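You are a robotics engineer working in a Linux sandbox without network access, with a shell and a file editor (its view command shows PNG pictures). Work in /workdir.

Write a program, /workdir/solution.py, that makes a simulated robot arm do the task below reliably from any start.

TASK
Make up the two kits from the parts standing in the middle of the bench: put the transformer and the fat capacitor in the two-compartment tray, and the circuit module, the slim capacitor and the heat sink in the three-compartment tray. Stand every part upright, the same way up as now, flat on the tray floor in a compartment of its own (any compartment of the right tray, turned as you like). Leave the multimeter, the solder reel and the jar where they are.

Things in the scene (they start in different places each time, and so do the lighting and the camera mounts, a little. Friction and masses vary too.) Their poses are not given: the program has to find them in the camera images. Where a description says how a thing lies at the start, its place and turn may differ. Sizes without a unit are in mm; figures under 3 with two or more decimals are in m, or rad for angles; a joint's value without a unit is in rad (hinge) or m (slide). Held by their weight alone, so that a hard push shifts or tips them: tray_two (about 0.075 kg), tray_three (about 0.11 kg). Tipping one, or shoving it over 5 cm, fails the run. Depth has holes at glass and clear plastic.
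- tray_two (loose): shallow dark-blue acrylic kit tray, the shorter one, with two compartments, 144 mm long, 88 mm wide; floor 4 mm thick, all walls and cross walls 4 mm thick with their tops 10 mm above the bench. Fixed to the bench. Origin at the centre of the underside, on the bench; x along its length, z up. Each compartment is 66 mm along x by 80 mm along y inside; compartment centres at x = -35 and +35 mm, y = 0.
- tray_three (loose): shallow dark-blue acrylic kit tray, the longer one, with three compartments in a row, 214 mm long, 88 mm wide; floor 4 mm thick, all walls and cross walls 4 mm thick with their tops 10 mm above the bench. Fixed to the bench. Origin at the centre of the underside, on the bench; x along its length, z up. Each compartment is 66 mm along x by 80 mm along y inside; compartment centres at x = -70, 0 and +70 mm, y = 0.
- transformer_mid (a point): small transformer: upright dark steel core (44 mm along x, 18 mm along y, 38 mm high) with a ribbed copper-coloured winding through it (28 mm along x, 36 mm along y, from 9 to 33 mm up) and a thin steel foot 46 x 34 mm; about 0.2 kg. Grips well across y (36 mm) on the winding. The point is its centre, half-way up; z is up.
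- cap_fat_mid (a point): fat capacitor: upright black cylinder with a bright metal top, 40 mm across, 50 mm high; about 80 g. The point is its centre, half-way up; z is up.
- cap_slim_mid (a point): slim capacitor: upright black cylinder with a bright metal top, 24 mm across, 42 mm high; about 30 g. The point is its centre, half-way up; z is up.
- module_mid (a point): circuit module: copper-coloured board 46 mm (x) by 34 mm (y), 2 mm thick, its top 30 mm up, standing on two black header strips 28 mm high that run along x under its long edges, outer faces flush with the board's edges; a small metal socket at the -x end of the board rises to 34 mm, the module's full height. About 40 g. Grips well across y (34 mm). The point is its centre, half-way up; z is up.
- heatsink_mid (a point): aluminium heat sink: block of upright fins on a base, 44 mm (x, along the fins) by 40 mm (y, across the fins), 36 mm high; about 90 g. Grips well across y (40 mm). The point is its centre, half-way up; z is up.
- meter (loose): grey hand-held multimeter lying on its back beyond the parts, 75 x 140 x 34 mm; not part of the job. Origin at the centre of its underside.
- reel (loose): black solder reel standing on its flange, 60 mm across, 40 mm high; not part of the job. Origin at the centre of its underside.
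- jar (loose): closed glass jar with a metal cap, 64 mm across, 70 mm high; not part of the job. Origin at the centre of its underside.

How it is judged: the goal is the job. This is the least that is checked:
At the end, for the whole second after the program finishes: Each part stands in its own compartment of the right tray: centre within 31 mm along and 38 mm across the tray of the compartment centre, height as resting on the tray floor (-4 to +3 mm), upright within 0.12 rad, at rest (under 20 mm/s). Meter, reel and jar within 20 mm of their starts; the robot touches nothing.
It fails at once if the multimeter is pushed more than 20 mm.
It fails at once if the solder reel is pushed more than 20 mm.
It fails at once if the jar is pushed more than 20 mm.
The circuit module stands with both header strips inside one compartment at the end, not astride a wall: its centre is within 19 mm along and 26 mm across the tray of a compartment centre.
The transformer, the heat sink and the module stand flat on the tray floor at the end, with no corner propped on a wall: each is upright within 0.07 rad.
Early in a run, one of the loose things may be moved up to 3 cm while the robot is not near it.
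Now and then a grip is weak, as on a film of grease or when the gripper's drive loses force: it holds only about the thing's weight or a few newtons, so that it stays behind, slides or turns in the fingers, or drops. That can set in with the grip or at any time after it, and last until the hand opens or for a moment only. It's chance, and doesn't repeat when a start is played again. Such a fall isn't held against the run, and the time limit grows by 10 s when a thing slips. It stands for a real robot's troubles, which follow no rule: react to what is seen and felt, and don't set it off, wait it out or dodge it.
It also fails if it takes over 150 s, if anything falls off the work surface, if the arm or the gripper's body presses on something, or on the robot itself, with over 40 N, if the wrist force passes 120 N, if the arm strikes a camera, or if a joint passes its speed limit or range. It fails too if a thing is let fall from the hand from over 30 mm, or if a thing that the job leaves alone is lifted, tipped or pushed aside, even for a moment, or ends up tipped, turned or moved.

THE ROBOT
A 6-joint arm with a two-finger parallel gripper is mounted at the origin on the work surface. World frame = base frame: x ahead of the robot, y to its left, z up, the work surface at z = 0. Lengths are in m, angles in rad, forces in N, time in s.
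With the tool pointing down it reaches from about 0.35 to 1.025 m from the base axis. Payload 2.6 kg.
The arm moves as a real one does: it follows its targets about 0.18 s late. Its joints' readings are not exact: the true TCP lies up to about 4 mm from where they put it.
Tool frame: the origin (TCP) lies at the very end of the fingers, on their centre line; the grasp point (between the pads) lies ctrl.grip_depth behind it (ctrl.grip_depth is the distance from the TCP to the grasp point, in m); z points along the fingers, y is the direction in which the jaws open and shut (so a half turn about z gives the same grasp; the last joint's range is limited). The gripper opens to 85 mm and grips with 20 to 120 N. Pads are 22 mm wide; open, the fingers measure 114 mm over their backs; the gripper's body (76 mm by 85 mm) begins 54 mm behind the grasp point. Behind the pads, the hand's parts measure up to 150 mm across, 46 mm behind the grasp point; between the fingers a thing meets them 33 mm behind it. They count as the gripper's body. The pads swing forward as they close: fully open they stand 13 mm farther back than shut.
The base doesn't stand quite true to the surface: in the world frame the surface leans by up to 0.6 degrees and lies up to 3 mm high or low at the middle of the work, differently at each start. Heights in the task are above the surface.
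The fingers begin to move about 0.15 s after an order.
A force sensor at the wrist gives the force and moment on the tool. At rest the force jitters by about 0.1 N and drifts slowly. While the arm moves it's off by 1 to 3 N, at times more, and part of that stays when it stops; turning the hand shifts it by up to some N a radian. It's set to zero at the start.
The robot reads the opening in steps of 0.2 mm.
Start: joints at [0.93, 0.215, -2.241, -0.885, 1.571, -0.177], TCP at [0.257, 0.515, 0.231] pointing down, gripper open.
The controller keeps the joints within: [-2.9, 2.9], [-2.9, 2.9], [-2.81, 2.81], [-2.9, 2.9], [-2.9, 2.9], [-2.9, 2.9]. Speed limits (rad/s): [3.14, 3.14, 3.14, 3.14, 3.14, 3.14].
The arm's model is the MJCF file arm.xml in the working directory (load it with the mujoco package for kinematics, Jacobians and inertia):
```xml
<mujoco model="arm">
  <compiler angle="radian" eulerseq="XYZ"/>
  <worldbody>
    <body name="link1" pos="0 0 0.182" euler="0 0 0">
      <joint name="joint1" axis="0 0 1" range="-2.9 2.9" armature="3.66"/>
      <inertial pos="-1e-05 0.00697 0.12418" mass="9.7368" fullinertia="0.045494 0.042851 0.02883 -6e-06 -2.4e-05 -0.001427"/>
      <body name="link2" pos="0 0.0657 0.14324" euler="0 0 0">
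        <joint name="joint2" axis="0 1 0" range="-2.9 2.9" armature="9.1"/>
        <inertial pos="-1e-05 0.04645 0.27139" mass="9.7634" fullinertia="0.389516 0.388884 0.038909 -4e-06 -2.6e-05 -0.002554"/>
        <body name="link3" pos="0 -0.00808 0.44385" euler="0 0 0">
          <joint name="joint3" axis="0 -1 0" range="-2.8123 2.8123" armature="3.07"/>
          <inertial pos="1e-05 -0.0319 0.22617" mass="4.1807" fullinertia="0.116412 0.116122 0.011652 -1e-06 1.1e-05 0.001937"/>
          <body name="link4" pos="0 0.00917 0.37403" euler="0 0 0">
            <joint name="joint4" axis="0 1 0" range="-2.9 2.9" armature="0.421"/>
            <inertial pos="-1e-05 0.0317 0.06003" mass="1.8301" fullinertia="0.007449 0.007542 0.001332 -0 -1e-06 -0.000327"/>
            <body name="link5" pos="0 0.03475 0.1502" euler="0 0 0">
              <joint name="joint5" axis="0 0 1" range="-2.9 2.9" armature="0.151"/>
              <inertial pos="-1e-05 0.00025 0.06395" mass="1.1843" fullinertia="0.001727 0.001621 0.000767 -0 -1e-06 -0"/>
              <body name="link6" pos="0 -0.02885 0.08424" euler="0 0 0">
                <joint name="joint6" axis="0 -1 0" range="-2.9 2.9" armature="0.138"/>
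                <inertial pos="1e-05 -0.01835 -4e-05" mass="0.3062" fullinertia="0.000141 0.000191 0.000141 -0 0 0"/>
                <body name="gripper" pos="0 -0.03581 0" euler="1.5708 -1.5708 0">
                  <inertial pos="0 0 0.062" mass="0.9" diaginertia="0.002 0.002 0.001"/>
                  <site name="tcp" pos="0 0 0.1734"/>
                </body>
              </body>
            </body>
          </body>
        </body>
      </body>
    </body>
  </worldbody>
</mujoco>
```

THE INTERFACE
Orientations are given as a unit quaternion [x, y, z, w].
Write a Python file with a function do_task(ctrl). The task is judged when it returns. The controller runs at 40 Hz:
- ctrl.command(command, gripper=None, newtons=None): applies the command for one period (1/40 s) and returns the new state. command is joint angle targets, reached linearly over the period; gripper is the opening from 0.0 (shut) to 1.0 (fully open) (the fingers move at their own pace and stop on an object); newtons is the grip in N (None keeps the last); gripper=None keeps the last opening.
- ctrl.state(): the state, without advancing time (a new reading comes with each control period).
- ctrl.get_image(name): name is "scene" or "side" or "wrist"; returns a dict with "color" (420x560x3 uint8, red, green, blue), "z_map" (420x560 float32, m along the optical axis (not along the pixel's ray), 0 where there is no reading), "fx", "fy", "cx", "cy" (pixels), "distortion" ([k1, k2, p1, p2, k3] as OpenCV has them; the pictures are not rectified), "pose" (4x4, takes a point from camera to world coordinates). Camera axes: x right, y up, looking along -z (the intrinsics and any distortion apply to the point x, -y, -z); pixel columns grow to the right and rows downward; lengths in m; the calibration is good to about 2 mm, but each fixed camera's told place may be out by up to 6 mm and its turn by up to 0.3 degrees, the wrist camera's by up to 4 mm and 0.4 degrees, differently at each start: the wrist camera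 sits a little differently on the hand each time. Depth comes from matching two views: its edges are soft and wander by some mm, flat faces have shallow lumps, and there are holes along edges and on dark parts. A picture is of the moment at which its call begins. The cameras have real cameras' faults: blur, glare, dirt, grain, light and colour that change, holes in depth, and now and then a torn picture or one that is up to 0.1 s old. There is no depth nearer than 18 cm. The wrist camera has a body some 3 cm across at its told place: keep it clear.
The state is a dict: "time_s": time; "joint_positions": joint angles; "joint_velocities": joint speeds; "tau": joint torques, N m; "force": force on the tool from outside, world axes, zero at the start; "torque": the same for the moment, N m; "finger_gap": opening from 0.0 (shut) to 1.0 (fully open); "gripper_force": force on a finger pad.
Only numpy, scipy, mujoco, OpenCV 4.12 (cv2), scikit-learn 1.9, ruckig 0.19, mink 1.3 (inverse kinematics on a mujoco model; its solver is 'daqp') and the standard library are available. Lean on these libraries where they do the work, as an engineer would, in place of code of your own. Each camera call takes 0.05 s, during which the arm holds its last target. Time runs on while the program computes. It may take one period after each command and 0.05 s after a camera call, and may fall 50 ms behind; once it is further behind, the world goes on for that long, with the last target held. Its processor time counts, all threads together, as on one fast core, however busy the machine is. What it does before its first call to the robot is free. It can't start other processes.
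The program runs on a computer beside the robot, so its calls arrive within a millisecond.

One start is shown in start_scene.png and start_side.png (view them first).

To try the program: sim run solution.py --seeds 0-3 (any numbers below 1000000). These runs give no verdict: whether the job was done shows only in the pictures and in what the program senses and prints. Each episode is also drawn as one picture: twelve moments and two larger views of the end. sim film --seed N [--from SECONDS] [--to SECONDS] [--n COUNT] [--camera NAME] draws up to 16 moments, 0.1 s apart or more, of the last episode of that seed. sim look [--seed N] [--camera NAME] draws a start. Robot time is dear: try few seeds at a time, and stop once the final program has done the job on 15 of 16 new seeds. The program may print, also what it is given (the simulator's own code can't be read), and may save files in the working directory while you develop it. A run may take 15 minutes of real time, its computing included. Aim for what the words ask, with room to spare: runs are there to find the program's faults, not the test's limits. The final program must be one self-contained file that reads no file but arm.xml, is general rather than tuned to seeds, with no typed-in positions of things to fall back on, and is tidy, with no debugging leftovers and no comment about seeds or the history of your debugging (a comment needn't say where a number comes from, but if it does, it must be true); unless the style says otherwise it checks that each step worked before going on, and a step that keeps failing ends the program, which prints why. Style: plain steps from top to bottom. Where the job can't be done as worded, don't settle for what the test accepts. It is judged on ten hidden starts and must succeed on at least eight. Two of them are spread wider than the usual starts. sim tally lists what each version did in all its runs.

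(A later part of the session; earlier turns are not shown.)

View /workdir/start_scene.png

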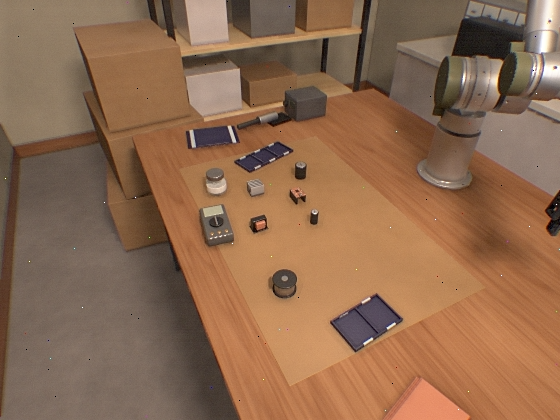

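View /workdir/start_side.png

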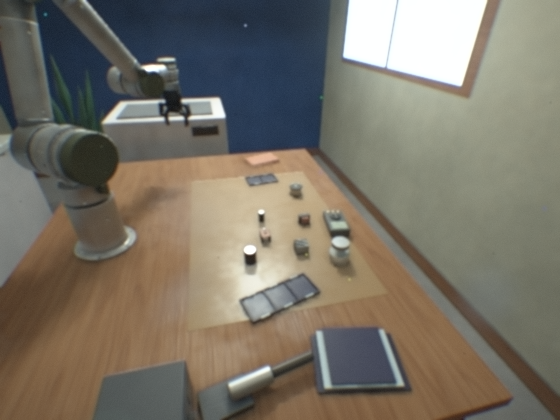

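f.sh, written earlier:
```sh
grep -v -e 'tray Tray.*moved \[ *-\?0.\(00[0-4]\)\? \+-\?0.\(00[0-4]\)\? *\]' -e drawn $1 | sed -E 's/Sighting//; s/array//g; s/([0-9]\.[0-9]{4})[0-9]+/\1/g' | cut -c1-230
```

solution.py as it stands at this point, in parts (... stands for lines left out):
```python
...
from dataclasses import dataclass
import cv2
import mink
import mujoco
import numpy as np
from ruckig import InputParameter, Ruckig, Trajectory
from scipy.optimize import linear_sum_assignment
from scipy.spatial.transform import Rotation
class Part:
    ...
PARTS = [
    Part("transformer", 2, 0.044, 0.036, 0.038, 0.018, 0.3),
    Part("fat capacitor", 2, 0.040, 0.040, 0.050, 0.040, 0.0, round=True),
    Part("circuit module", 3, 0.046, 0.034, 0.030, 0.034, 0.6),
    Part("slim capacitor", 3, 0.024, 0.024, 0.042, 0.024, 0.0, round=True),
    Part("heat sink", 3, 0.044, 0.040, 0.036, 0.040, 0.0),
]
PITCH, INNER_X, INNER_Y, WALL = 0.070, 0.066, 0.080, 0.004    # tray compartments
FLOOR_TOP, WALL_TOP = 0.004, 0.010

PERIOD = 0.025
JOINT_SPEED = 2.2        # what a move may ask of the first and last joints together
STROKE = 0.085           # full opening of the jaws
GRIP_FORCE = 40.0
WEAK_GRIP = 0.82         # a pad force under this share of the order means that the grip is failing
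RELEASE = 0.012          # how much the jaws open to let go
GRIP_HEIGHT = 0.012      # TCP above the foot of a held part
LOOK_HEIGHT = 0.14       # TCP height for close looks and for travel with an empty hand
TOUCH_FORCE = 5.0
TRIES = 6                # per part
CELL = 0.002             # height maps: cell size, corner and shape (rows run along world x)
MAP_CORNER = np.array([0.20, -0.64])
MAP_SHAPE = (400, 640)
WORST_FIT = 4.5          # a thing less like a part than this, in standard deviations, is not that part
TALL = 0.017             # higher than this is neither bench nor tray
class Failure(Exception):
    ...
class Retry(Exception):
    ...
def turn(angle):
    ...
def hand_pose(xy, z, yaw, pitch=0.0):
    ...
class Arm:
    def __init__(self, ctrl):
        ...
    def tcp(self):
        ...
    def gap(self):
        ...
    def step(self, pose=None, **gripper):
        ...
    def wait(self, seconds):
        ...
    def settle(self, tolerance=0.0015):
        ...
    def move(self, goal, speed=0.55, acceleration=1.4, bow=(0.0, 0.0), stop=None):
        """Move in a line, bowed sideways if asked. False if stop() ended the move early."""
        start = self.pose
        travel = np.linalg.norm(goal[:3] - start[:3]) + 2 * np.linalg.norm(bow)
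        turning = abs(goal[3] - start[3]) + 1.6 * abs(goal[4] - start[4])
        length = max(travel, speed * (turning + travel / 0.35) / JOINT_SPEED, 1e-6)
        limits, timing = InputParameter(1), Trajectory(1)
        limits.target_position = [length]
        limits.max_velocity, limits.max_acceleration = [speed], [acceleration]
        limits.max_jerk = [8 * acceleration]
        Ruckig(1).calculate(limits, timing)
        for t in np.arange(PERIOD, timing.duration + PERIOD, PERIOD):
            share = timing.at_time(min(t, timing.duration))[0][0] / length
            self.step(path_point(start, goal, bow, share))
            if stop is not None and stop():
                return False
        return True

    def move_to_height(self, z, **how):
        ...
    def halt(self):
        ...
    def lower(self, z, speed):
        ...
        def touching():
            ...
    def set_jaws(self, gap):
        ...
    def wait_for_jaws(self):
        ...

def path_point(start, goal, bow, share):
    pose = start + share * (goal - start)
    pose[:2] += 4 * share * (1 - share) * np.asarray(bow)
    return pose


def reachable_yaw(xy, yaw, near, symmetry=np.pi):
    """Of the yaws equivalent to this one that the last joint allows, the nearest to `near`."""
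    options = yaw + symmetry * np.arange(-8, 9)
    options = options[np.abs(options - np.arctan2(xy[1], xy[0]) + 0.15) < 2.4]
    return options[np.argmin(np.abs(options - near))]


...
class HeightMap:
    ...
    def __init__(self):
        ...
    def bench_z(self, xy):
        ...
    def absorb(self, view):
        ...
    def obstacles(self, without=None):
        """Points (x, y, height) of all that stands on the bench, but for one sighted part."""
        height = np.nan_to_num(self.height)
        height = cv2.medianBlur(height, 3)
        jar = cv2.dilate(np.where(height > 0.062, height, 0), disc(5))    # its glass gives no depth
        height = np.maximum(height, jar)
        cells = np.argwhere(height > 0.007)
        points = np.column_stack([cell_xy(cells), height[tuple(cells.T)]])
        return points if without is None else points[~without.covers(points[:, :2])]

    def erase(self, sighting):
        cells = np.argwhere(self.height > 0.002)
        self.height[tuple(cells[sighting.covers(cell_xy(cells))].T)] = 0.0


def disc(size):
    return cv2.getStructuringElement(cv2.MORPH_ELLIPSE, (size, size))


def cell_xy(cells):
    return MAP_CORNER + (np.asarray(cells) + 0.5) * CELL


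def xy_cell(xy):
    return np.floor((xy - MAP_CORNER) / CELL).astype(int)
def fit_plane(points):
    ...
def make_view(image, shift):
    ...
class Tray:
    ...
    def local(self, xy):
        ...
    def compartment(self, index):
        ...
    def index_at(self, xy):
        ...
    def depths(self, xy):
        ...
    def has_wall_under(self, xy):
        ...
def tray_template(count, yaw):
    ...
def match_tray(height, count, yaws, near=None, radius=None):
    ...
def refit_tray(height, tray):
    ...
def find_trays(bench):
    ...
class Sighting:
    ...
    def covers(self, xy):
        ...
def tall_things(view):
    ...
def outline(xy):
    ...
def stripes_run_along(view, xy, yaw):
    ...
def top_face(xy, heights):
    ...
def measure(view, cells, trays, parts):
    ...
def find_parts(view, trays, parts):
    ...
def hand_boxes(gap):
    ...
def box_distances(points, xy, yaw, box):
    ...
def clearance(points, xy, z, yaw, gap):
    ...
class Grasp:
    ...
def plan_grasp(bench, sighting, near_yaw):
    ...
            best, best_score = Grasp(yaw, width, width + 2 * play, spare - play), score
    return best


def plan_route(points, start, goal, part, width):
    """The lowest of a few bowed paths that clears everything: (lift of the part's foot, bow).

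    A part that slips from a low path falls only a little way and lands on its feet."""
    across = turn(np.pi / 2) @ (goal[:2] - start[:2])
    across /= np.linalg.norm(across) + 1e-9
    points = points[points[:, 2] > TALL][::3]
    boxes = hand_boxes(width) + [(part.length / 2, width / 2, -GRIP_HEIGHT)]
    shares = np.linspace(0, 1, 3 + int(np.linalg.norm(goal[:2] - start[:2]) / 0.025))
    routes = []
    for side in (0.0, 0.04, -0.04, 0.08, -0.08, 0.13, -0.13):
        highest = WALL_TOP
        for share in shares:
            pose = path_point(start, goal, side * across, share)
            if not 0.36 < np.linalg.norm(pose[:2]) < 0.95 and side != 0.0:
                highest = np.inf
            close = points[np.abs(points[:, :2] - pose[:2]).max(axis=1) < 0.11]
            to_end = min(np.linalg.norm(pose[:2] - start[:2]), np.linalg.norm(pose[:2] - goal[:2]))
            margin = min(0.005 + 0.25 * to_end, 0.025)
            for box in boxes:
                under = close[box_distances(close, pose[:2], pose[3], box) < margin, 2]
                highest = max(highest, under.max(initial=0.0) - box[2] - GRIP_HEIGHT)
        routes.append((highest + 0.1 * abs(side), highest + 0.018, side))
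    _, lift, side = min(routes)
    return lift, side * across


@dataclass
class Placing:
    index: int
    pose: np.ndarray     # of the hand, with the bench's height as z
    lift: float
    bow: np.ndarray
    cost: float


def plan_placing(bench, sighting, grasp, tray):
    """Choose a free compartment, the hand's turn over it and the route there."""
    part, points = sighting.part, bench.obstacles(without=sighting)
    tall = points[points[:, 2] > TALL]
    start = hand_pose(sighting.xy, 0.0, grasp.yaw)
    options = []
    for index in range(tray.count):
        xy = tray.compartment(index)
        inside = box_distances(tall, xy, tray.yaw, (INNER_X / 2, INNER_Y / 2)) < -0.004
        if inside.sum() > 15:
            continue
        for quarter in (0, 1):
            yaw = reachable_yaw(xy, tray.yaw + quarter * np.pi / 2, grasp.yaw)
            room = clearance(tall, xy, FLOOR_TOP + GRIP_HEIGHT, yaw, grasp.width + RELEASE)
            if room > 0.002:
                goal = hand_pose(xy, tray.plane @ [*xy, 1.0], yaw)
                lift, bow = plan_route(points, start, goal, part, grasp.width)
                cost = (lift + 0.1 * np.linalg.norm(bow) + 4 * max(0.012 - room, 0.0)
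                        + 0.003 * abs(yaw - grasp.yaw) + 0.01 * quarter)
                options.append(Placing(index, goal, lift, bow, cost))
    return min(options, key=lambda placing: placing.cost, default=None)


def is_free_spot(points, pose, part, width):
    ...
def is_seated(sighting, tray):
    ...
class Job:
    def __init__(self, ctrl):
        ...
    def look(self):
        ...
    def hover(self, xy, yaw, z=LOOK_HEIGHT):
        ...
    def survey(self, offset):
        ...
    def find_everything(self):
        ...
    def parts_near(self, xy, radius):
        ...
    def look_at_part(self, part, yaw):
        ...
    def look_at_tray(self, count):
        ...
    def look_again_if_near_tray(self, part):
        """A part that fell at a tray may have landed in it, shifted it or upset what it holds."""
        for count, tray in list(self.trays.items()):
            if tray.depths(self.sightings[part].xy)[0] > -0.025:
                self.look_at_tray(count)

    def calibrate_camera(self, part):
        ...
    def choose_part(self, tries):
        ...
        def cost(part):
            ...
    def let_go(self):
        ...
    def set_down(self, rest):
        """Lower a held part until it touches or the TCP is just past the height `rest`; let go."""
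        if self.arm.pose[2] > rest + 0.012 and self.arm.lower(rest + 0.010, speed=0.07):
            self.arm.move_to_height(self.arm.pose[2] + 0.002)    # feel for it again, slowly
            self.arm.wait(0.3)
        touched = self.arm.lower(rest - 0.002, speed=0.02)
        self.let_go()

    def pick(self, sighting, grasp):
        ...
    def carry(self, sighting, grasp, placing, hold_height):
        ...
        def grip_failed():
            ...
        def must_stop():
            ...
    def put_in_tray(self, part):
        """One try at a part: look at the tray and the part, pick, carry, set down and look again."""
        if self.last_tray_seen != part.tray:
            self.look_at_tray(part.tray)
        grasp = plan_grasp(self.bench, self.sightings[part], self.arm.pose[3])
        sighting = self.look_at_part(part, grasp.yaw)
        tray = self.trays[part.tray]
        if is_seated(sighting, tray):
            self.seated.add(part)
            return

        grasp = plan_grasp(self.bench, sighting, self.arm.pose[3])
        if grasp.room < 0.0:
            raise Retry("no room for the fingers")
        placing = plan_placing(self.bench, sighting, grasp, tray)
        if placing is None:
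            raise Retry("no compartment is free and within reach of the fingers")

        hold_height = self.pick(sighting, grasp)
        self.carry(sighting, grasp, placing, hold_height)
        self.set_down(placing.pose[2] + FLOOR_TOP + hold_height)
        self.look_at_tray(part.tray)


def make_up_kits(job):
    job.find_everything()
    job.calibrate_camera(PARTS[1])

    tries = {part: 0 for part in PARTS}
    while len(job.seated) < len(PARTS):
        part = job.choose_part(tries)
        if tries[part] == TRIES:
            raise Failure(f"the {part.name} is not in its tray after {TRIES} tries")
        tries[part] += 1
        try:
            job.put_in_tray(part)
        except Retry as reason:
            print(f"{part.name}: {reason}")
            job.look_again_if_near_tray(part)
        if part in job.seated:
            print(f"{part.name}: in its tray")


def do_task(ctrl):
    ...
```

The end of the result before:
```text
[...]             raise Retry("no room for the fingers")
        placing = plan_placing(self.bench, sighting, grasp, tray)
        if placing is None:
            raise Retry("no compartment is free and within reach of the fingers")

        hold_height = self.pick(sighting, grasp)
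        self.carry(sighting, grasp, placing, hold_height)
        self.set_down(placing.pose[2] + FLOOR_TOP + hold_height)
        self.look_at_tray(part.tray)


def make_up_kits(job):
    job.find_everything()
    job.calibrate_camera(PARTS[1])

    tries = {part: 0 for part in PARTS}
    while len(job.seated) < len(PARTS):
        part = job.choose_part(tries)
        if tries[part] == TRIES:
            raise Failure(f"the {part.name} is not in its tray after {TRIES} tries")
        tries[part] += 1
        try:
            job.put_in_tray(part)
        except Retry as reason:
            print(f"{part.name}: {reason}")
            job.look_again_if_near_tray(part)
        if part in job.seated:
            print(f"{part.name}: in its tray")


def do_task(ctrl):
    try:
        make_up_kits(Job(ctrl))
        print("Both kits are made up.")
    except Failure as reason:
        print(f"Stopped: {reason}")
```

```bash
cd /workdir; python - <<'E'
s=open('src_dev.py').read()
def rep(a,b):
    global s
    assert s.count(a)==1,a
    s=s.replace(a,b)
rep("falls only a little way and lands on its feet.","falls only a little way, and is likelier to stay upright.")
rep("        touched = self.arm.lower(rest - 0.002, speed=0.02)\n","        self.arm.lower(rest - 0.002, speed=0.02)\n")
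rep('self.arm.state["time_s"], touched,','self.arm.state["time_s"],')
rep("    index: int\n","")
rep("Placing(index, goal,","Placing(goal,")
rep("(placing.index, round(placing.lift","(round(placing.lift")
rep("def reachable_yaw(xy, yaw, near, symmetry=np.pi):","def reachable_yaw(xy, yaw, near):")
rep("Of the yaws equivalent to this one that","Of the yaws whole half turns from this one that")
rep("""    options = yaw + symmetry * np.arange(-8, 9)
    options = options[np.abs(options - np.arctan2(xy[1], xy[0]) + 0.15) < 2.4]
""","""    options = yaw + np.pi * np.arange(-8, 9)
    first_joint = np.arctan2(xy[1], xy[0]) - 0.15    # roughly; the wrist is offset to the arm's left
    options = options[np.abs(first_joint - options) < 2.4]
""")
rep("""def disc(size):
    return cv2.getStructuringElement(cv2.MORPH_ELLIPSE, (size, size))


""","")
rep("""        height = np.nan_to_num(self.height)
        height = cv2.medianBlur(height, 3)
        jar = cv2.dilate(np.where(height > 0.062, height, 0), disc(5))    # its glass gives no depth
""","""        height = cv2.medianBlur(np.nan_to_num(self.height), 3)
        disc = cv2.getStructuringElement(cv2.MORPH_ELLIPSE, (5, 5))
        jar = cv2.dilate(np.where(height > 0.062, height, 0), disc)    # widen its cap: the glass gives no depth
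""")
rep("travel / 0.35)","travel / LEAST_REACH)")
rep("if not 0.36 < np","if not LEAST_REACH < np")
rep("STROKE = 0.085 ","LEAST_REACH = 0.35\nSTROKE = 0.085 ")
rep("""        self.look_at_tray(part.tray)


def make""","""        self.look_at_tray(part.tray)
        if part not in self.seated:
            raise Retry("it is not seen standing flat in a compartment")


def make""")
rep("""        if part in job.seated:
            print(f"{part.name}: in its tray")""","""        if part in job.seated:
            print(f"{part.name}: in its tray")""")
rep("""            if tray.depths(self.sightings[part].xy)[0] > -0.025:
                self.look_at_tray(count)""","""            if tray.depths(self.sightings[part].xy)[0] > -0.025:
                self.look_at_tray(count)""")
rep("    job.calibrate_camera(PARTS[1])","    job.calibrate_camera(FAT_CAPACITOR)")
rep("]\nPITCH,","]\nFAT_CAPACITOR = PARTS[1]\nPITCH,")
open('src_dev.py','w').write(s)
open('solution.py','w').write(''.join(l for l in s.splitlines(True) if '# DEV' not in l))
E
sed -n 350,505p solution.py; sim run solution.py --seeds 100-107
```

```text
        rough, _ = match_tray(height, count, np.radians(np.arange(-90, 90, 6)))
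        tray, score = refit_tray(height, rough)
        if score > 0.35:
            trays[count] = tray
            cells = np.argwhere(np.isfinite(height))
            height[tuple(cells[tray.depths(cell_xy(cells))[0] > 0].T)] = np.nan
    return trays


@dataclass
class Sighting:
    """A tall thing in a height map, measured as though it were the given part."""
    part: Part
    xy: np.ndarray
    yaw: float
    foot: float          # height of its underside above the bench
    tilt: float
    shape_misfit: float  # how unlike the part's its shape is, in standard deviations
    misfit: float        # the same for shape and colour together

    def covers(self, xy):
        offset = (xy - self.xy) @ turn(self.yaw)
        half = np.array([self.part.length, self.part.width]) / 2 + 0.007 + self.tilt * self.part.top / 2
        if self.part.round:
            return np.linalg.norm(offset, axis=1) < half[0]
        return np.all(np.abs(offset) < half, axis=1)


def tall_things(view):
    """The cells of each separate thing that is roughly the size of a part."""
    tall = cv2.morphologyEx((view.height > TALL).astype(np.uint8), cv2.MORPH_CLOSE, np.ones((3, 3), np.uint8))
    tall = cv2.morphologyEx(tall, cv2.MORPH_OPEN, np.ones((2, 2), np.uint8))
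    count, labels, stats, _ = cv2.connectedComponentsWithStats(tall)
    return [np.argwhere((labels == k) & (view.height > TALL))
            for k in range(1, count) if 50 < stats[k, cv2.CC_STAT_AREA] < 1000]


def outline(xy):
    """Centre, yaw and size of the tightest rectangle round some cells, long side first."""
    yaws = np.radians(np.arange(0, 90, 1.0))
    along = xy @ np.array([np.cos(yaws), np.sin(yaws)])
    across = xy @ np.array([-np.sin(yaws), np.cos(yaws)])
    low, high = np.percentile([along, across], [1, 99], axis=1)
    k = np.argmin((high - low).sum(axis=0))
    centre, size = turn(yaws[k]) @ (low + high)[:, k] / 2, (high - low)[:, k] + CELL
    return (centre, yaws[k], size) if size[0] >= size[1] else (centre, yaws[k] - np.pi / 2, size[::-1])


def stripes_run_along(view, xy, yaw):
    """Whether the light and dark stripes round a point run along the yaw rather than across it."""
    row, col = xy_cell(xy)
    patch = cv2.getRectSubPix(view.colour[..., 1].copy(), (41, 41), (float(col), float(row)))
    spin = cv2.getRotationMatrix2D((20, 20), -np.degrees(yaw), 1.0)
    patch = cv2.warpAffine(patch, spin, (41, 41))[13:28, 13:28].astype(float)
    return np.abs(np.diff(patch.mean(axis=0))).sum() > np.abs(np.diff(patch.mean(axis=1))).sum()


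def top_face(xy, heights):
    """Which cells belong to a thing's largest upper face, which may slope."""
    slopes = np.mgrid[-0.45:0.46:0.05, -0.45:0.46:0.05].reshape(2, -1).T
    levelled = heights - slopes @ xy.T
    levels = np.percentile(levelled, [65, 78, 90], axis=1)
    support = (np.abs(levelled - levels[..., None]) < 0.001).mean(axis=2) * (1 - np.linalg.norm(slopes, axis=1) / 2)
    level, slope = np.unravel_index(support.argmax(), support.shape)
    return np.abs(levelled[slope] - levels[level, slope]) < 0.0025


def measure(view, cells, trays, parts):
    """One sighting of a tall thing for each of the parts that it might be."""
    xy, heights = cell_xy(cells), view.height[tuple(cells.T)]
    face = top_face(xy, heights)
    plane = fit_plane(np.column_stack([xy, heights])[face])
    _, _, size = outline(xy)
    centre, yaw, face_size = outline(xy[face | (heights > heights[face].max())])
    top, tilt = plane @ [*centre, 1.0], np.linalg.norm(plane[:2])
    red, green, blue = view.colour[tuple(cells.T)].astype(float).T
    copper = np.mean((red > 1.13 * green) & (red > 1.22 * blue) & (red > 60))
    lowest = FLOOR_TOP if any(tray.index_at(centre) is not None for tray in trays.values()) else 0.0
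    highest = WALL_TOP if any(tray.has_wall_under(xy) for tray in trays.values()) else lowest

    sightings = []
    for part in parts:
        finned = part.name == "heat sink"
        foot = top - part.top
        excess = foot - np.clip(foot, lowest, highest)
        errors = [excess / (0.005 if finned and excess < 0 else 0.002),    # fins blend with their gaps
                  *(size - [part.length, part.width]) / (0.004 + 0.02 * tilt),
                  (face_size[1] - part.top_width) / 0.005]
        shape_misfit = np.linalg.norm(errors)
        misfit = np.hypot(shape_misfit, (copper - part.copper) / 0.3)
        middle = centre + (plane[:2] * part.top / 2 if tilt > 0.1 else 0.0)
        part_yaw = yaw + np.pi / 2 if finned and not stripes_run_along(view, centre, yaw) else yaw
        sightings.append(Sighting(part, middle, part_yaw, max(foot, lowest), tilt, shape_misfit, misfit))
    return sightings


def find_parts(view, trays, parts):
    """Match parts to the tall things in a view, one each; those that fit nothing are left out."""
    table = [measure(view, cells, trays, parts) for cells in tall_things(view)]
    if not table or not parts:
        return {}
    rows, cols = linear_sum_assignment([[min(s.misfit, WORST_FIT) for s in row] for row in table])
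    matched = [table[i][j] for i, j in zip(rows, cols)]
    return {s.part: s for s in matched if s.misfit < WORST_FIT}


# ---------------------------------------------------------------- planning

def hand_boxes(gap):
    """The hand as boxes: half size along tool x, half size along tool y, bottom above the TCP."""
    return [(0.014, gap / 2 + 0.015, 0.0), (0.014, gap / 2 + 0.024, 0.025),
            (0.020, gap / 2 + 0.033, 0.038), (0.043, 0.075, 0.065)]


def box_distances(points, xy, yaw, box):
    offset = np.abs((points[:, :2] - xy) @ turn(yaw)) - box[:2]
    return np.linalg.norm(np.maximum(offset, 0), axis=1) + np.minimum(offset.max(axis=1), 0)


def clearance(points, xy, z, yaw, gap):
    """Sideways room between the hand, with its TCP z above the bench, and the obstacles."""
    points = points[np.linalg.norm(points[:, :2] - xy, axis=1) < 0.12]
    return min(box_distances(points[points[:, 2] > z + box[2]], xy, yaw, box).min(initial=0.03)
               for box in hand_boxes(gap))


@dataclass
class Grasp:
    yaw: float
    width: float         # of the part between the jaws
    opening: float       # of the jaws on the way down
    room: float


def plan_grasp(bench, sighting, near_yaw):
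    """Choose the turn and opening of the jaws that leave most room, turning the hand little.

    A block is gripped end to end only if its sides are hemmed in."""
    part, points = sighting.part, bench.obstacles(without=sighting)
    if part.round:
        options = [(near_yaw + a, part.width, 0.0) for a in np.radians(np.arange(-90, 90, 15))]
    else:
        options = [(sighting.yaw, part.width, 0.0), (sighting.yaw + np.pi / 2, part.length, 0.018)]
    best, best_score = None, -np.inf
    for yaw, width, penalty in options:
        yaw = reachable_yaw(sighting.xy, yaw, near_yaw)
        spare = clearance(points, sighting.xy, sighting.foot + GRIP_HEIGHT, yaw, width)
        play = np.clip(spare / 2, 0.004, 0.011) + max(sighting.tilt - 0.1, 0.0) * part.top / 2
        score = min(spare, 0.024) - penalty - 0.001 * abs(yaw - near_yaw)
        if score > best_score:
            best, best_score = Grasp(yaw, width, width + 2 * play, spare - play), score
    return best


def plan_route(points, start, goal, part, width):
    """The lowest of a few bowed paths that clears everything: (lift of the part's foot, bow).
seed 100: ran (79.48 s, 2.67 s of it while the program computed)
  peaks (forces smoothed over 0.04 s; joint_speed as a share of its limit): {'wrist_N': 10.68, 'joint_speed': 0.7}
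  printed:
    heat sink: in its tray
    circuit module: in its tray
    slim capacitor: in its tray
    fat capacitor: in its tray
    transformer: in its tray
    Both kits are made up.
seed 101: ran (90.06 s, 2.91 s of it while the program computed)
  peaks (forces smoothed over 0.04 s; joint_speed as a share of its limit): {'wrist_N': 11.1, 'joint_speed': 0.7}
  printed:
    circuit module: the grip weakened, so it was set down
    circuit module: in its tray
    heat sink: in its tray
    slim capacitor: in its tray
    fat capacitor: in its tray
    transformer: in its tray
    Both kits are made up.
seed 102: ran (88.0 s, 2.67 s of it while the program computed)
  peaks (forces smoothed over 0.04 s; joint_speed as a share of its limit): {'wrist_N': 7.41, 'joint_speed': 0.7}
  printed:
    fat capacitor: the grip weakened, so it was set down
    fat capacitor: in its tray
    heat sink: in its tray
    circuit module: in its tray
    slim capacitor: in its tray
    transformer: in its tray
    Both kits are made up.
seed 103: ran (81.86 s, 3.11 s of it while the program computed)
  peaks (forces smoothed over 0.04 s; joint_speed as a share of its limit): {'wrist_N': 8.01, 'joint_speed': 0.7}
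  printed:
    slim capacitor: in its tray
    circuit module: in its tray
    heat sink: in its tray
    transformer: in its tray
    fat capacitor: in its tray
    Both kits are made up.
seed 104: ran (83.74 s, 3.29 s of it while the program computed)
  peaks (forces smoothed over 0.04 s; joint_speed as a share of its limit): {'wrist_N': 11.29, 'joint_speed': 0.7}
  printed:
    transformer: in its tray
    slim capacitor: in its tray
    circuit module: in its tray
    heat sink: in its tray
    fat capacitor: in its tray
    Both kits are made up.
seed 105: ran (79.11 s, 2.91 s of it while the program computed)
  peaks (forces smoothed over 0.04 s; joint_speed as a share of its limit): {'wrist_N': 9.82, 'joint_speed': 0.7}
  printed:
    slim capacitor: in its tray
    circuit module: in its tray
    heat sink: in its tray
    transformer: in its tray
    fat capacitor: in its tray
    Both kits are made up.
seed 106: ran (83.41 s, 2.31 s of it while the program computed)
  peaks (forces smoothed over 0.04 s; joint_speed as a share of its limit): {'wrist_N': 7.58, 'joint_speed': 0.7}
  printed:
    heat sink: in its tray
    slim capacitor: in its tray
    transformer: in its tray
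    fat capacitor: in its tray
    circuit module: in its tray
    Both kits are made up.
seed 107: ran (94.16 s, 3.68 s of it while the program computed)
  peaks (forces smoothed over 0.04 s; joint_speed as a share of its limit): {'wrist_N': 9.53, 'joint_speed': 0.7}
  printed:
    transformer: in its tray
    fat capacitor: the grip weakened, so it was set down
    fat capacitor: in its tray
    heat sink: the grip weakened, so it was set down
    heat sink: in its tray
    circuit module: in its tray
    slim capacitor: in its tray
    Both kits are made up.
seed 100 drawn, picture: /workdir/pics/film_30_100.png
seed 101 drawn, picture: /workdir/pics/film_30_101.png
seed 102 drawn, picture: /workdir/pics/film_30_102.png
seed 103 drawn, picture: /workdir/pics/film_30_103.png
seed 104 drawn, picture: /workdir/pics/film_30_104.png
seed 105 drawn, picture: /workdir/pics/film_30_105.png
seed 106 drawn, picture: /workdir/pics/film_30_106.png
seed 107 drawn, picture: /workdir/pics/film_30_107.png
8 run
```

```bash
cd /workdir; sim run solution.py --seeds 108-115 | grep -v -e 'in its tray' -e printed; python - <<'E'
import cv2,glob,numpy as np
for k,seeds in enumerate((range(100,108),range(108,116))):
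    t=[]
    for s in seeds:
        im=cv2.imread(sorted(glob.glob(f'pics/film_*_{s}.png'))[-1]); a=im[675:].copy()
        cv2.putText(a,str(s),(10,60),0,1.2,(0,0,255),3); t.append(cv2.resize(a,None,fx=.85,fy=.85,interpolation=cv2.INTER_AREA))
    cv2.imwrite(f'e{k}.png',np.vstack([np.hstack(t[i:i+2]) for i in range(0,8,2)]))
E
```

View /workdir/e0.png

View /workdir/e1.png

```text
seed 108: ran (89.03 s, 2.63 s of it while the program computed)
  peaks (forces smoothed over 0.04 s; joint_speed as a share of its limit): {'wrist_N': 8.21, 'joint_speed': 0.7}
    Both kits are made up.
seed 109: ran (99.42 s, 2.98 s of it while the program computed)
  peaks (forces smoothed over 0.04 s; joint_speed as a share of its limit): {'wrist_N': 7.46, 'joint_speed': 0.7}
    circuit module: the grip weakened, so it was set down
    fat capacitor: the grip weakened, so it was set down
    Both kits are made up.
seed 110: ran (84.28 s, 2.62 s of it while the program computed)
  peaks (forces smoothed over 0.04 s; joint_speed as a share of its limit): {'wrist_N': 8.48, 'joint_speed': 0.7}
    Both kits are made up.
seed 111: ran (15.09 s, 1.37 s of it while the program computed)
  peaks (forces smoothed over 0.04 s; joint_speed as a share of its limit): {'wrist_N': 2.24, 'joint_speed': 0.39}
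    Stopped: not found, or not standing upright: heat sink
seed 112: ran (93.46 s, 2.96 s of it while the program computed)
  peaks (forces smoothed over 0.04 s; joint_speed as a share of its limit): {'wrist_N': 7.91, 'joint_speed': 0.7}
    circuit module: the grip weakened, so it was set down
    slim capacitor: the grip weakened, so it was set down
    Both kits are made up.
seed 113: ran (90.5 s, 2.85 s of it while the program computed)
  peaks (forces smoothed over 0.04 s; joint_speed as a share of its limit): {'wrist_N': 15.43, 'joint_speed': 0.7}
    heat sink: the grip weakened, so it was set down
    Both kits are made up.
seed 114: ran (86.55 s, 2.98 s of it while the program computed)
  peaks (forces smoothed over 0.04 s; joint_speed as a share of its limit): {'wrist_N': 9.48, 'joint_speed': 0.7}
    heat sink: the grip weakened, so it was set down
    Both kits are made up.
seed 115: ran (80.73 s, 2.63 s of it while the program computed)
  peaks (forces smoothed over 0.04 s; joint_speed as a share of its limit): {'wrist_N': 8.65, 'joint_speed': 0.7}
    Both kits are made up.
seed 108 drawn, picture: /workdir/pics/film_38_108.png
seed 109 drawn, picture: /workdir/pics/film_38_109.png
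seed 110 drawn, picture: /workdir/pics/film_38_110.png
seed 111 drawn, picture: /workdir/pics/film_38_111.png
seed 112 drawn, picture: /workdir/pics/film_38_112.png
seed 113 drawn, picture: /workdir/pics/film_38_113.png
seed 114 drawn, picture: /workdir/pics/film_38_114.png
seed 115 drawn, picture: /workdir/pics/film_38_115.png
8 run
```

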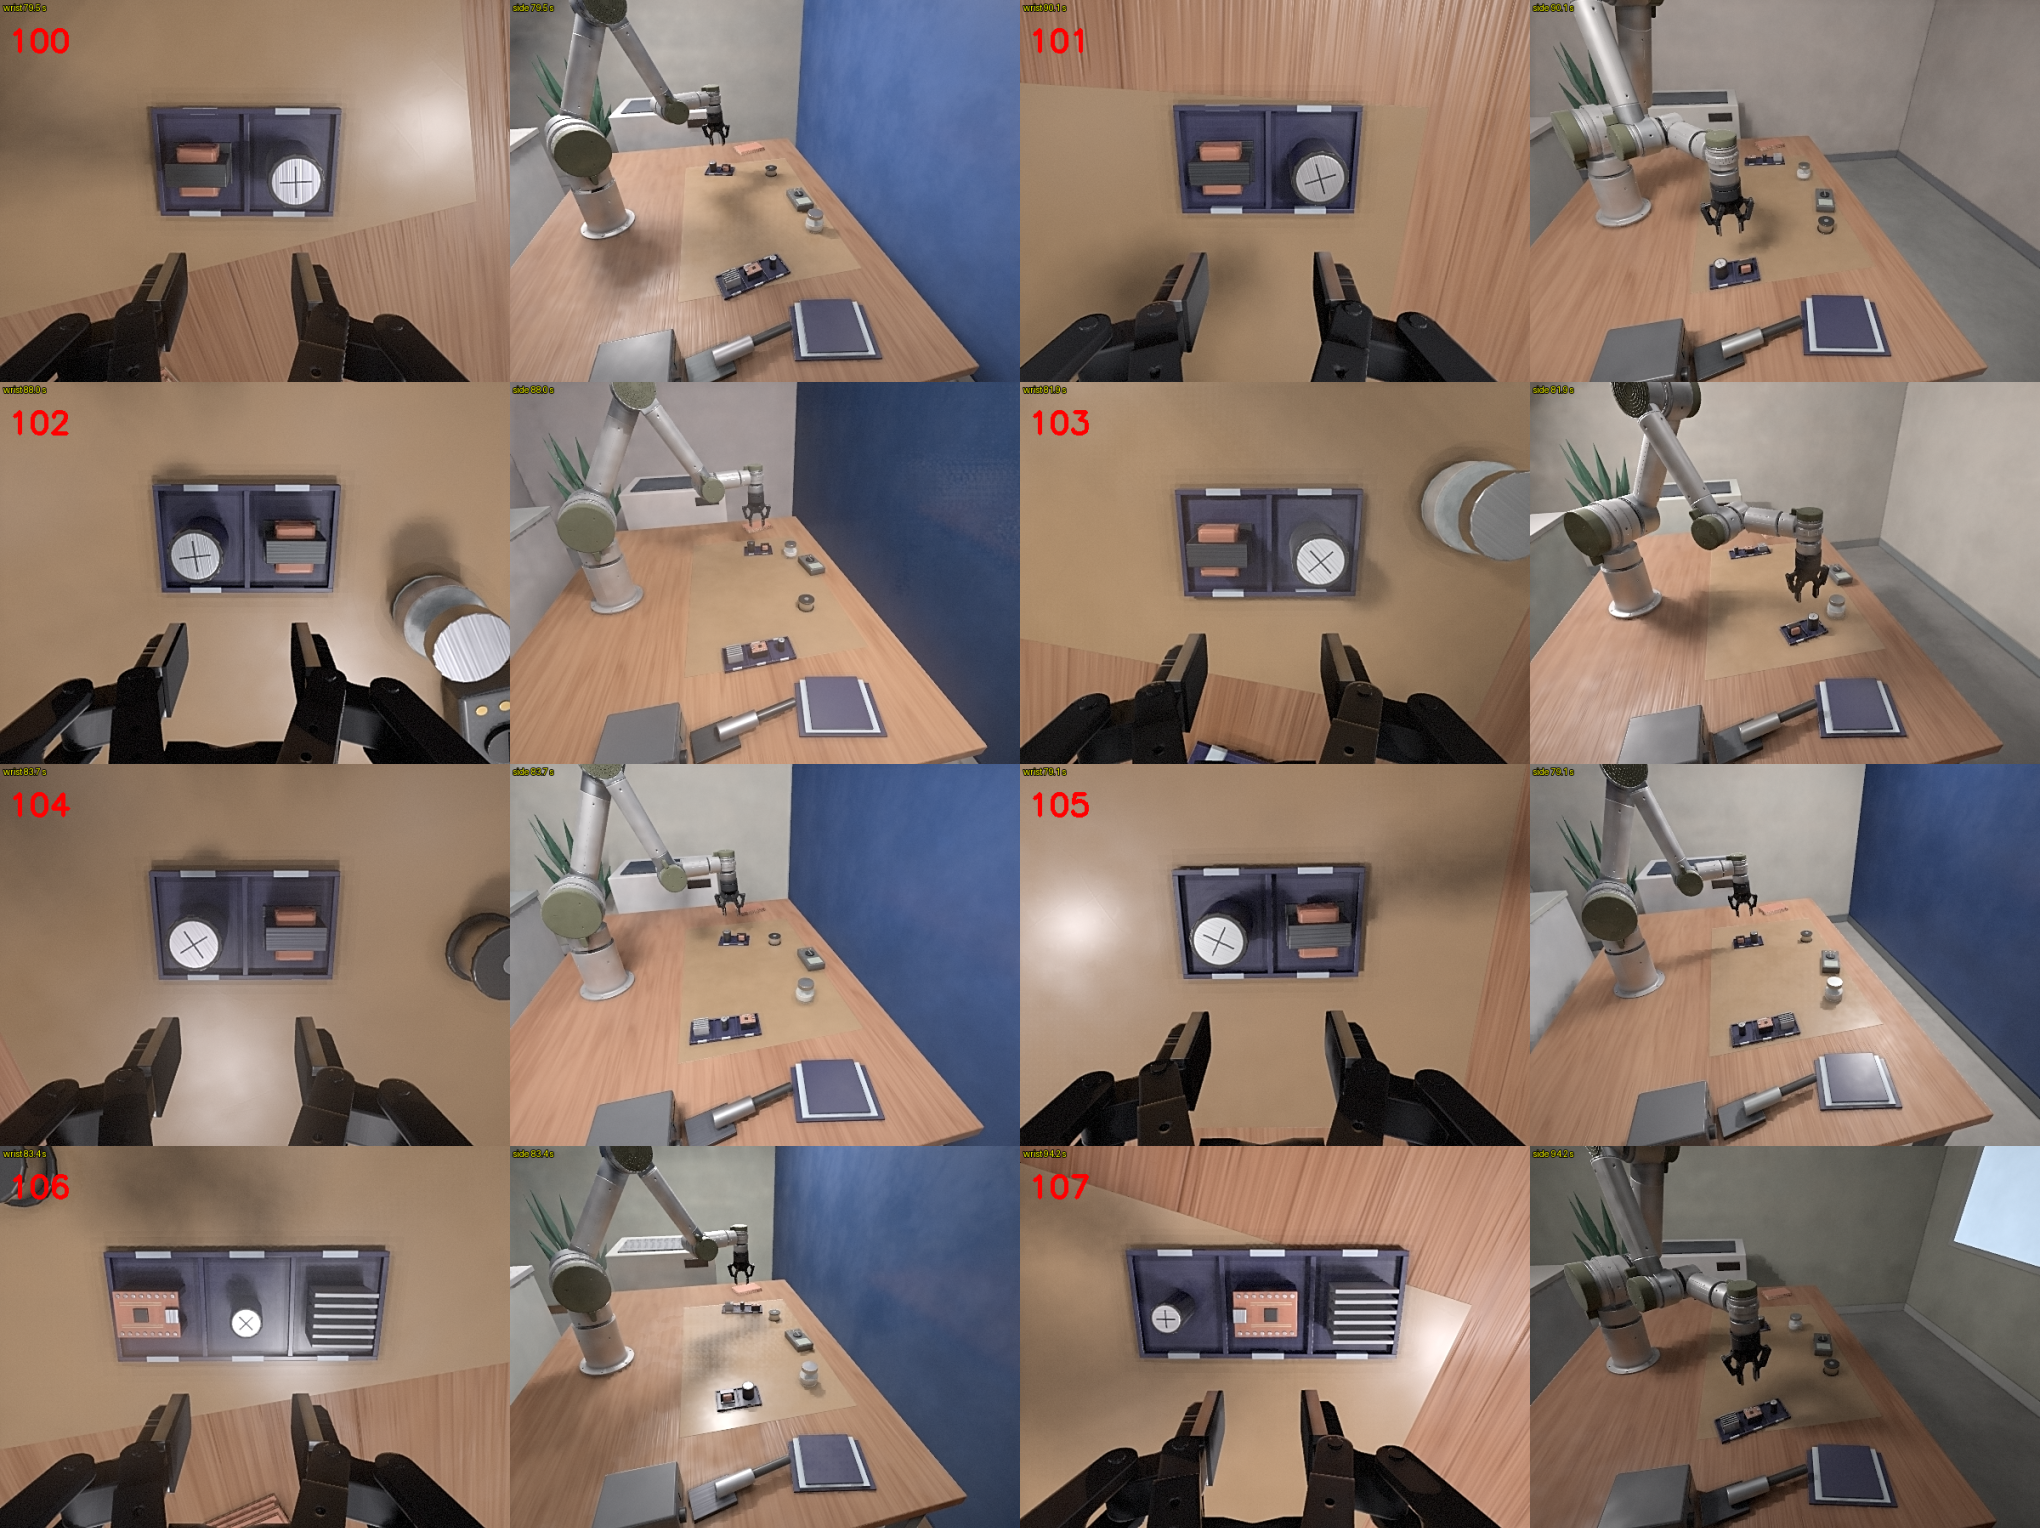

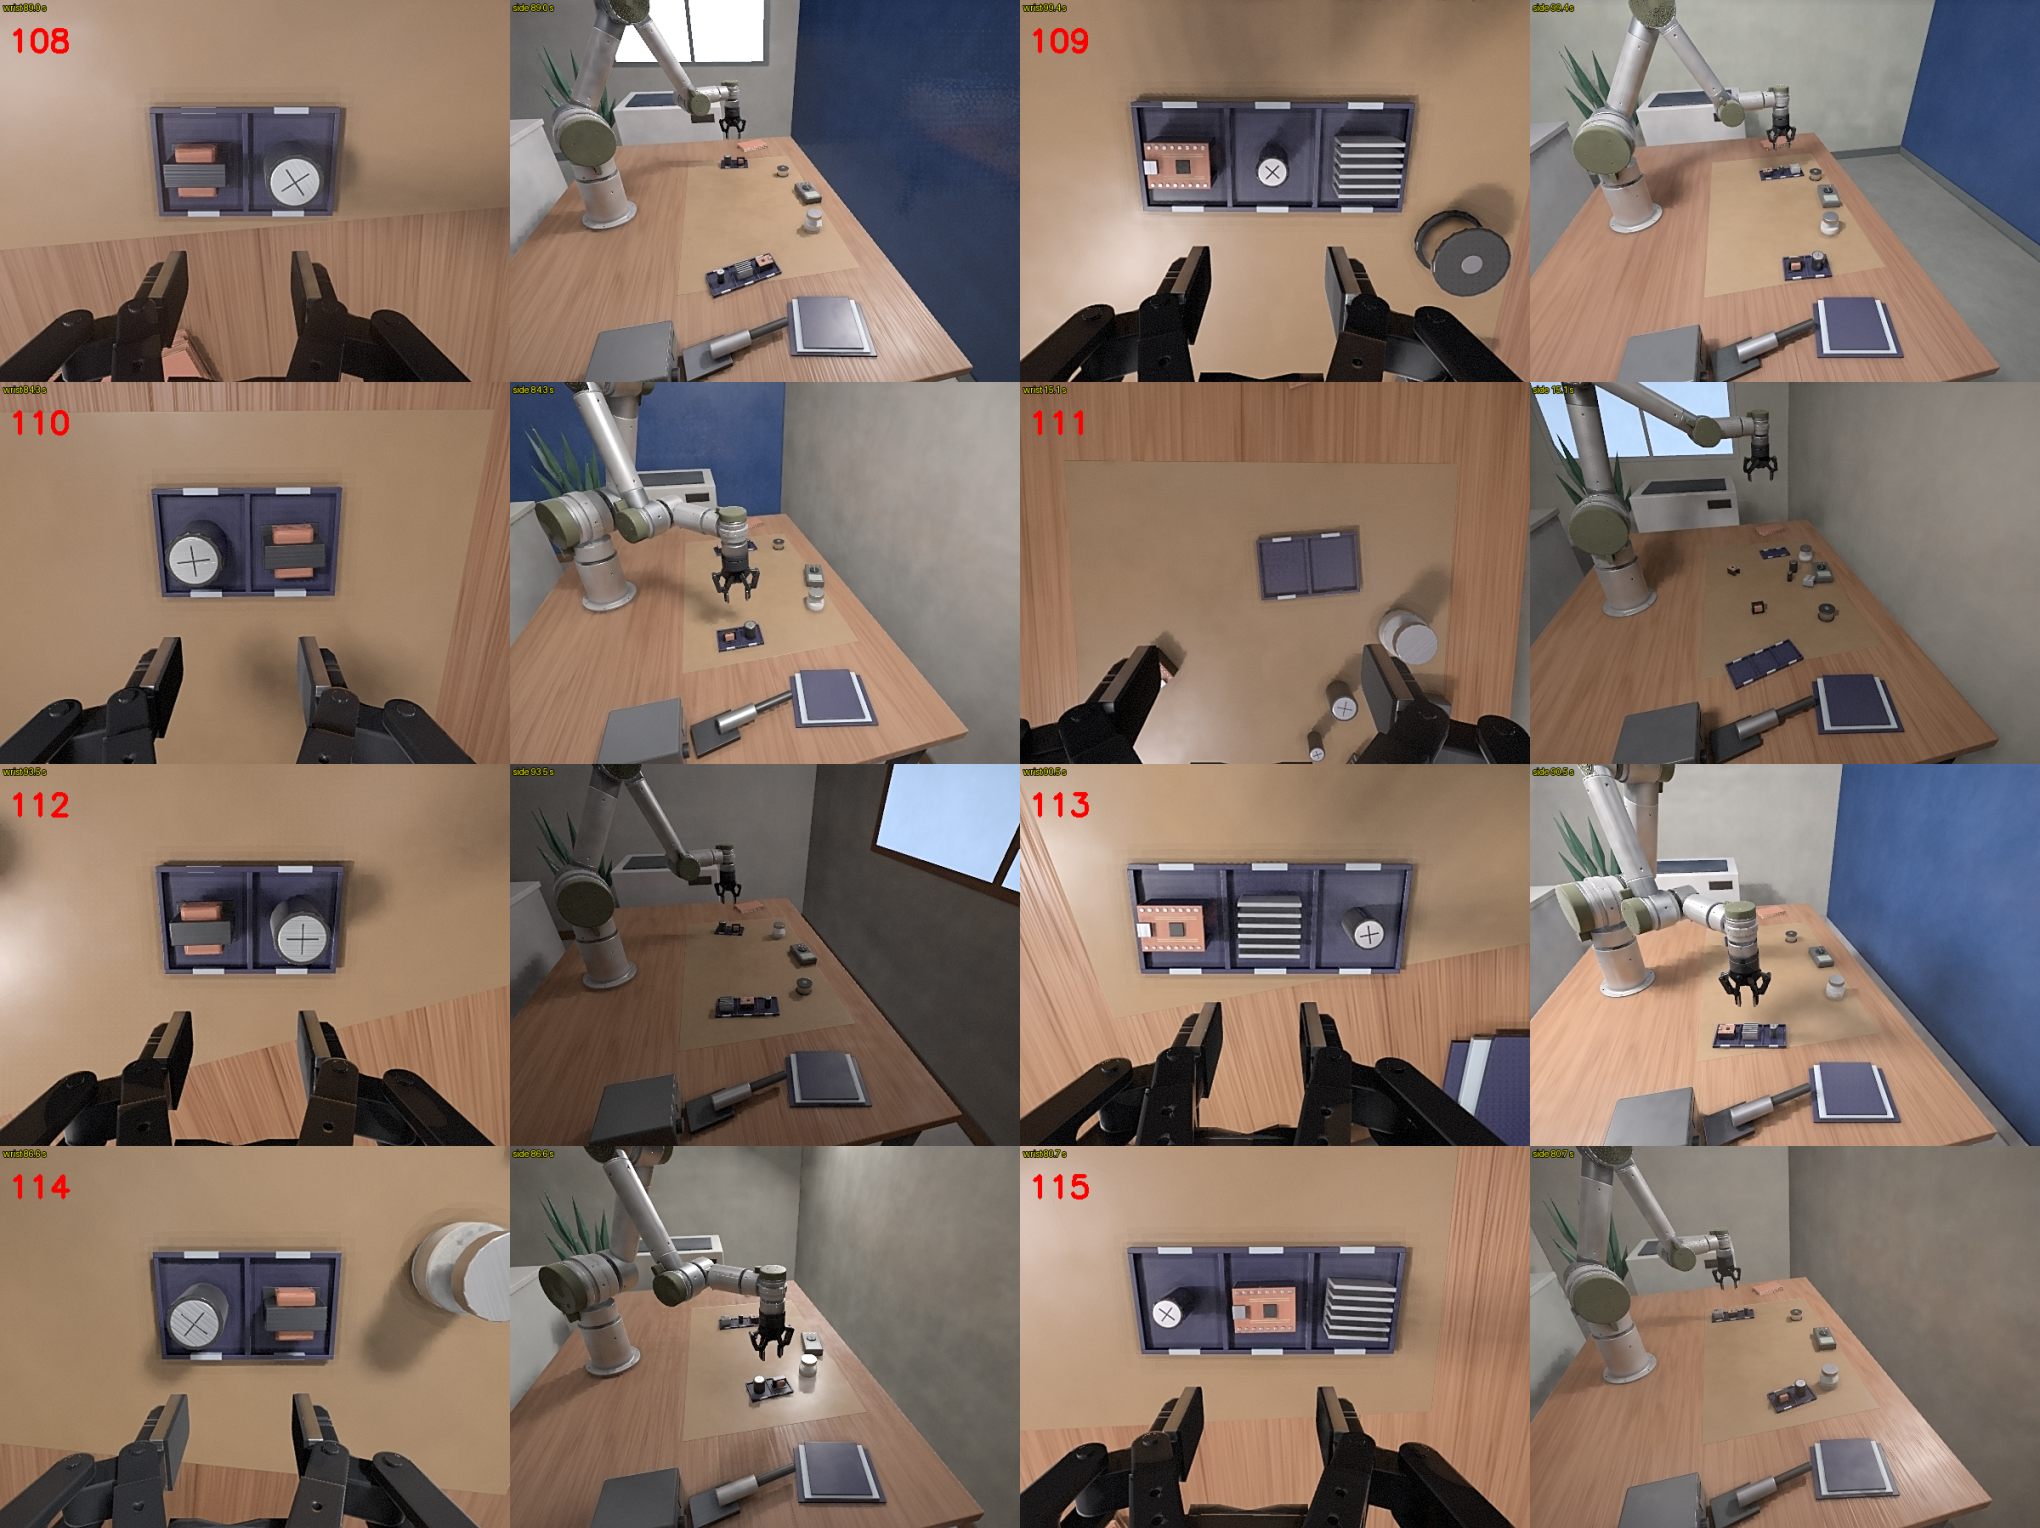

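```bash
cd /workdir; sim film --seed 111 --from 3.2 --to 12.9 --n 12 --camera wrist; sim film --seed 111 --from 3.2 --to 3.3 --n 1 --camera wrist; sim look --seed 111 --camera scene; sim tally | tail -20
```

```text
picture: /workdir/pics/part_1_111.png
picture: /workdir/pics/part_2_111.png
picture: /workdir/pics/look_6.png
version 1, probe.py: 1 runs, on seeds 0; peak wrist force 0 N, highest fall 0 mm, largest shift of a thing to be left alone 0 mm
version 2, probe.py: 4 runs, on seeds 1-4; peak wrist force 3 N, highest fall 0 mm, largest shift of a thing to be left alone 0 mm
version 3, dev.py: 1 runs, on seeds 2; peak wrist force 10 N, highest fall 0 mm, largest shift of a thing to be left alone 0 mm
version 4, dev.py: 6 runs, on seeds 3-8; peak wrist force 11 N, highest fall 6 mm, largest shift of a thing to be left alone 0 mm
version 5, dev.py: 4 runs, on seeds 3,7,9-10; peak wrist force 11 N, highest fall 0 mm, largest shift of a thing to be left alone 0 mm
version 6, dev.py: 2 runs, on seeds 11-12; peak wrist force 24 N, highest fall 12 mm, largest shift of a thing to be left alone 0 mm
version 7, dev.py: 2 runs, on seeds 13-14; peak wrist force 13 N, highest fall 26 mm, largest shift of a thing to be left alone 0 mm
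version 8, dev.py: 1 runs, on seeds 11; peak wrist force 12 N, highest fall 20 mm, largest shift of a thing to be left alone 0 mm
version 9, dev.py: 1 runs, on seeds 15; peak wrist force 10 N, highest fall 0 mm, largest shift of a thing to be left alone 0 mm
version 10, solution.py as it stands: 16 runs, on seeds 100-115; peak wrist force 15 N, highest fall 0 mm, largest shift of a thing to be left alone 0 mm
```

View /workdir/pics/part_2_111.png

View /workdir/pics/part_1_111.png

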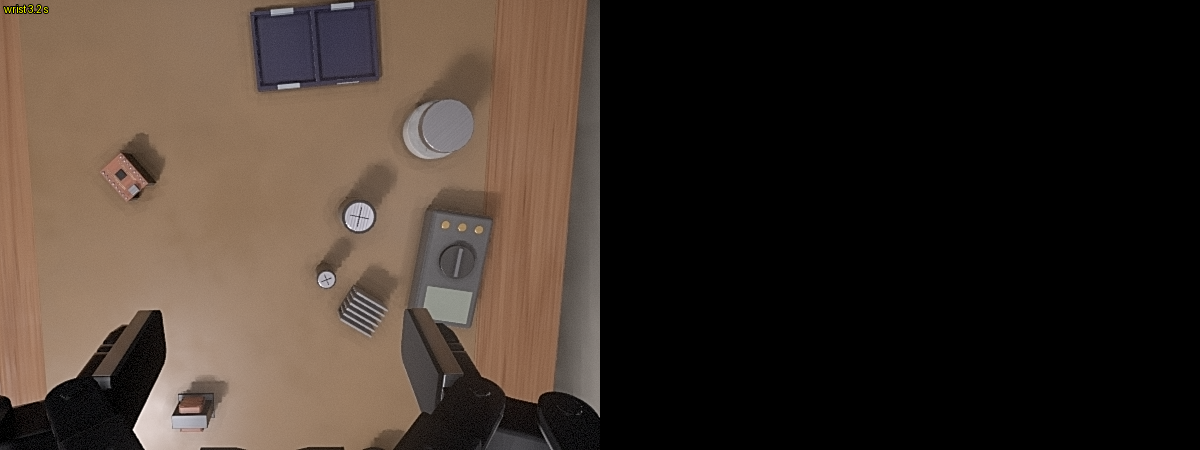

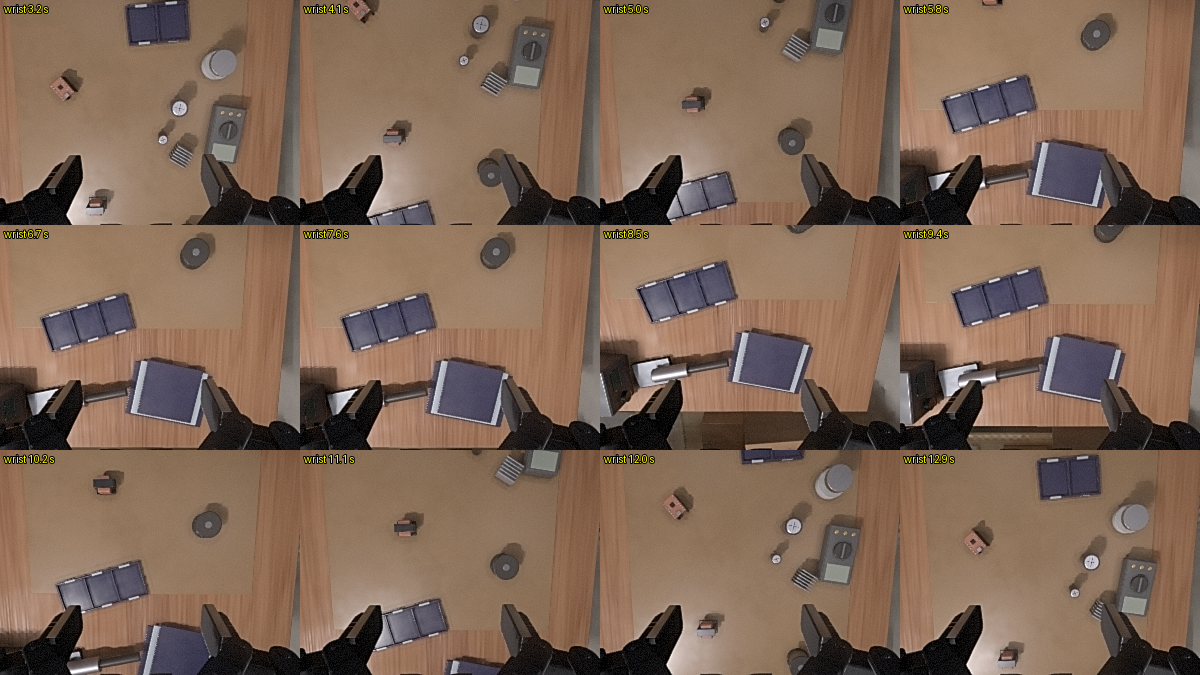

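```bash
cd /workdir; rm -rf data __pycache__ dev.py src_dev.py probe.py view.py trace.py lag.py smap.py last.py ev.py f.sh wrap.txt drop.txt o.txt o2.txt m.png v?.png e?.png; python -B -c "import solution; print(solution.do_task)"; grep -n -i -E 'DEV\b|seed|debug|pickle|open\(' solution.py; sim tally | tail -1; ls
```

```text
<function do_task at 0x7f58df1704a0>
version 10, solution.py as it stands: 16 runs, on seeds 100-115; peak wrist force 15 N, highest fall 0 mm, largest shift of a thing to be left alone 0 mm
arm.xml
pics
solution.py
start_scene.png
start_side.png
```

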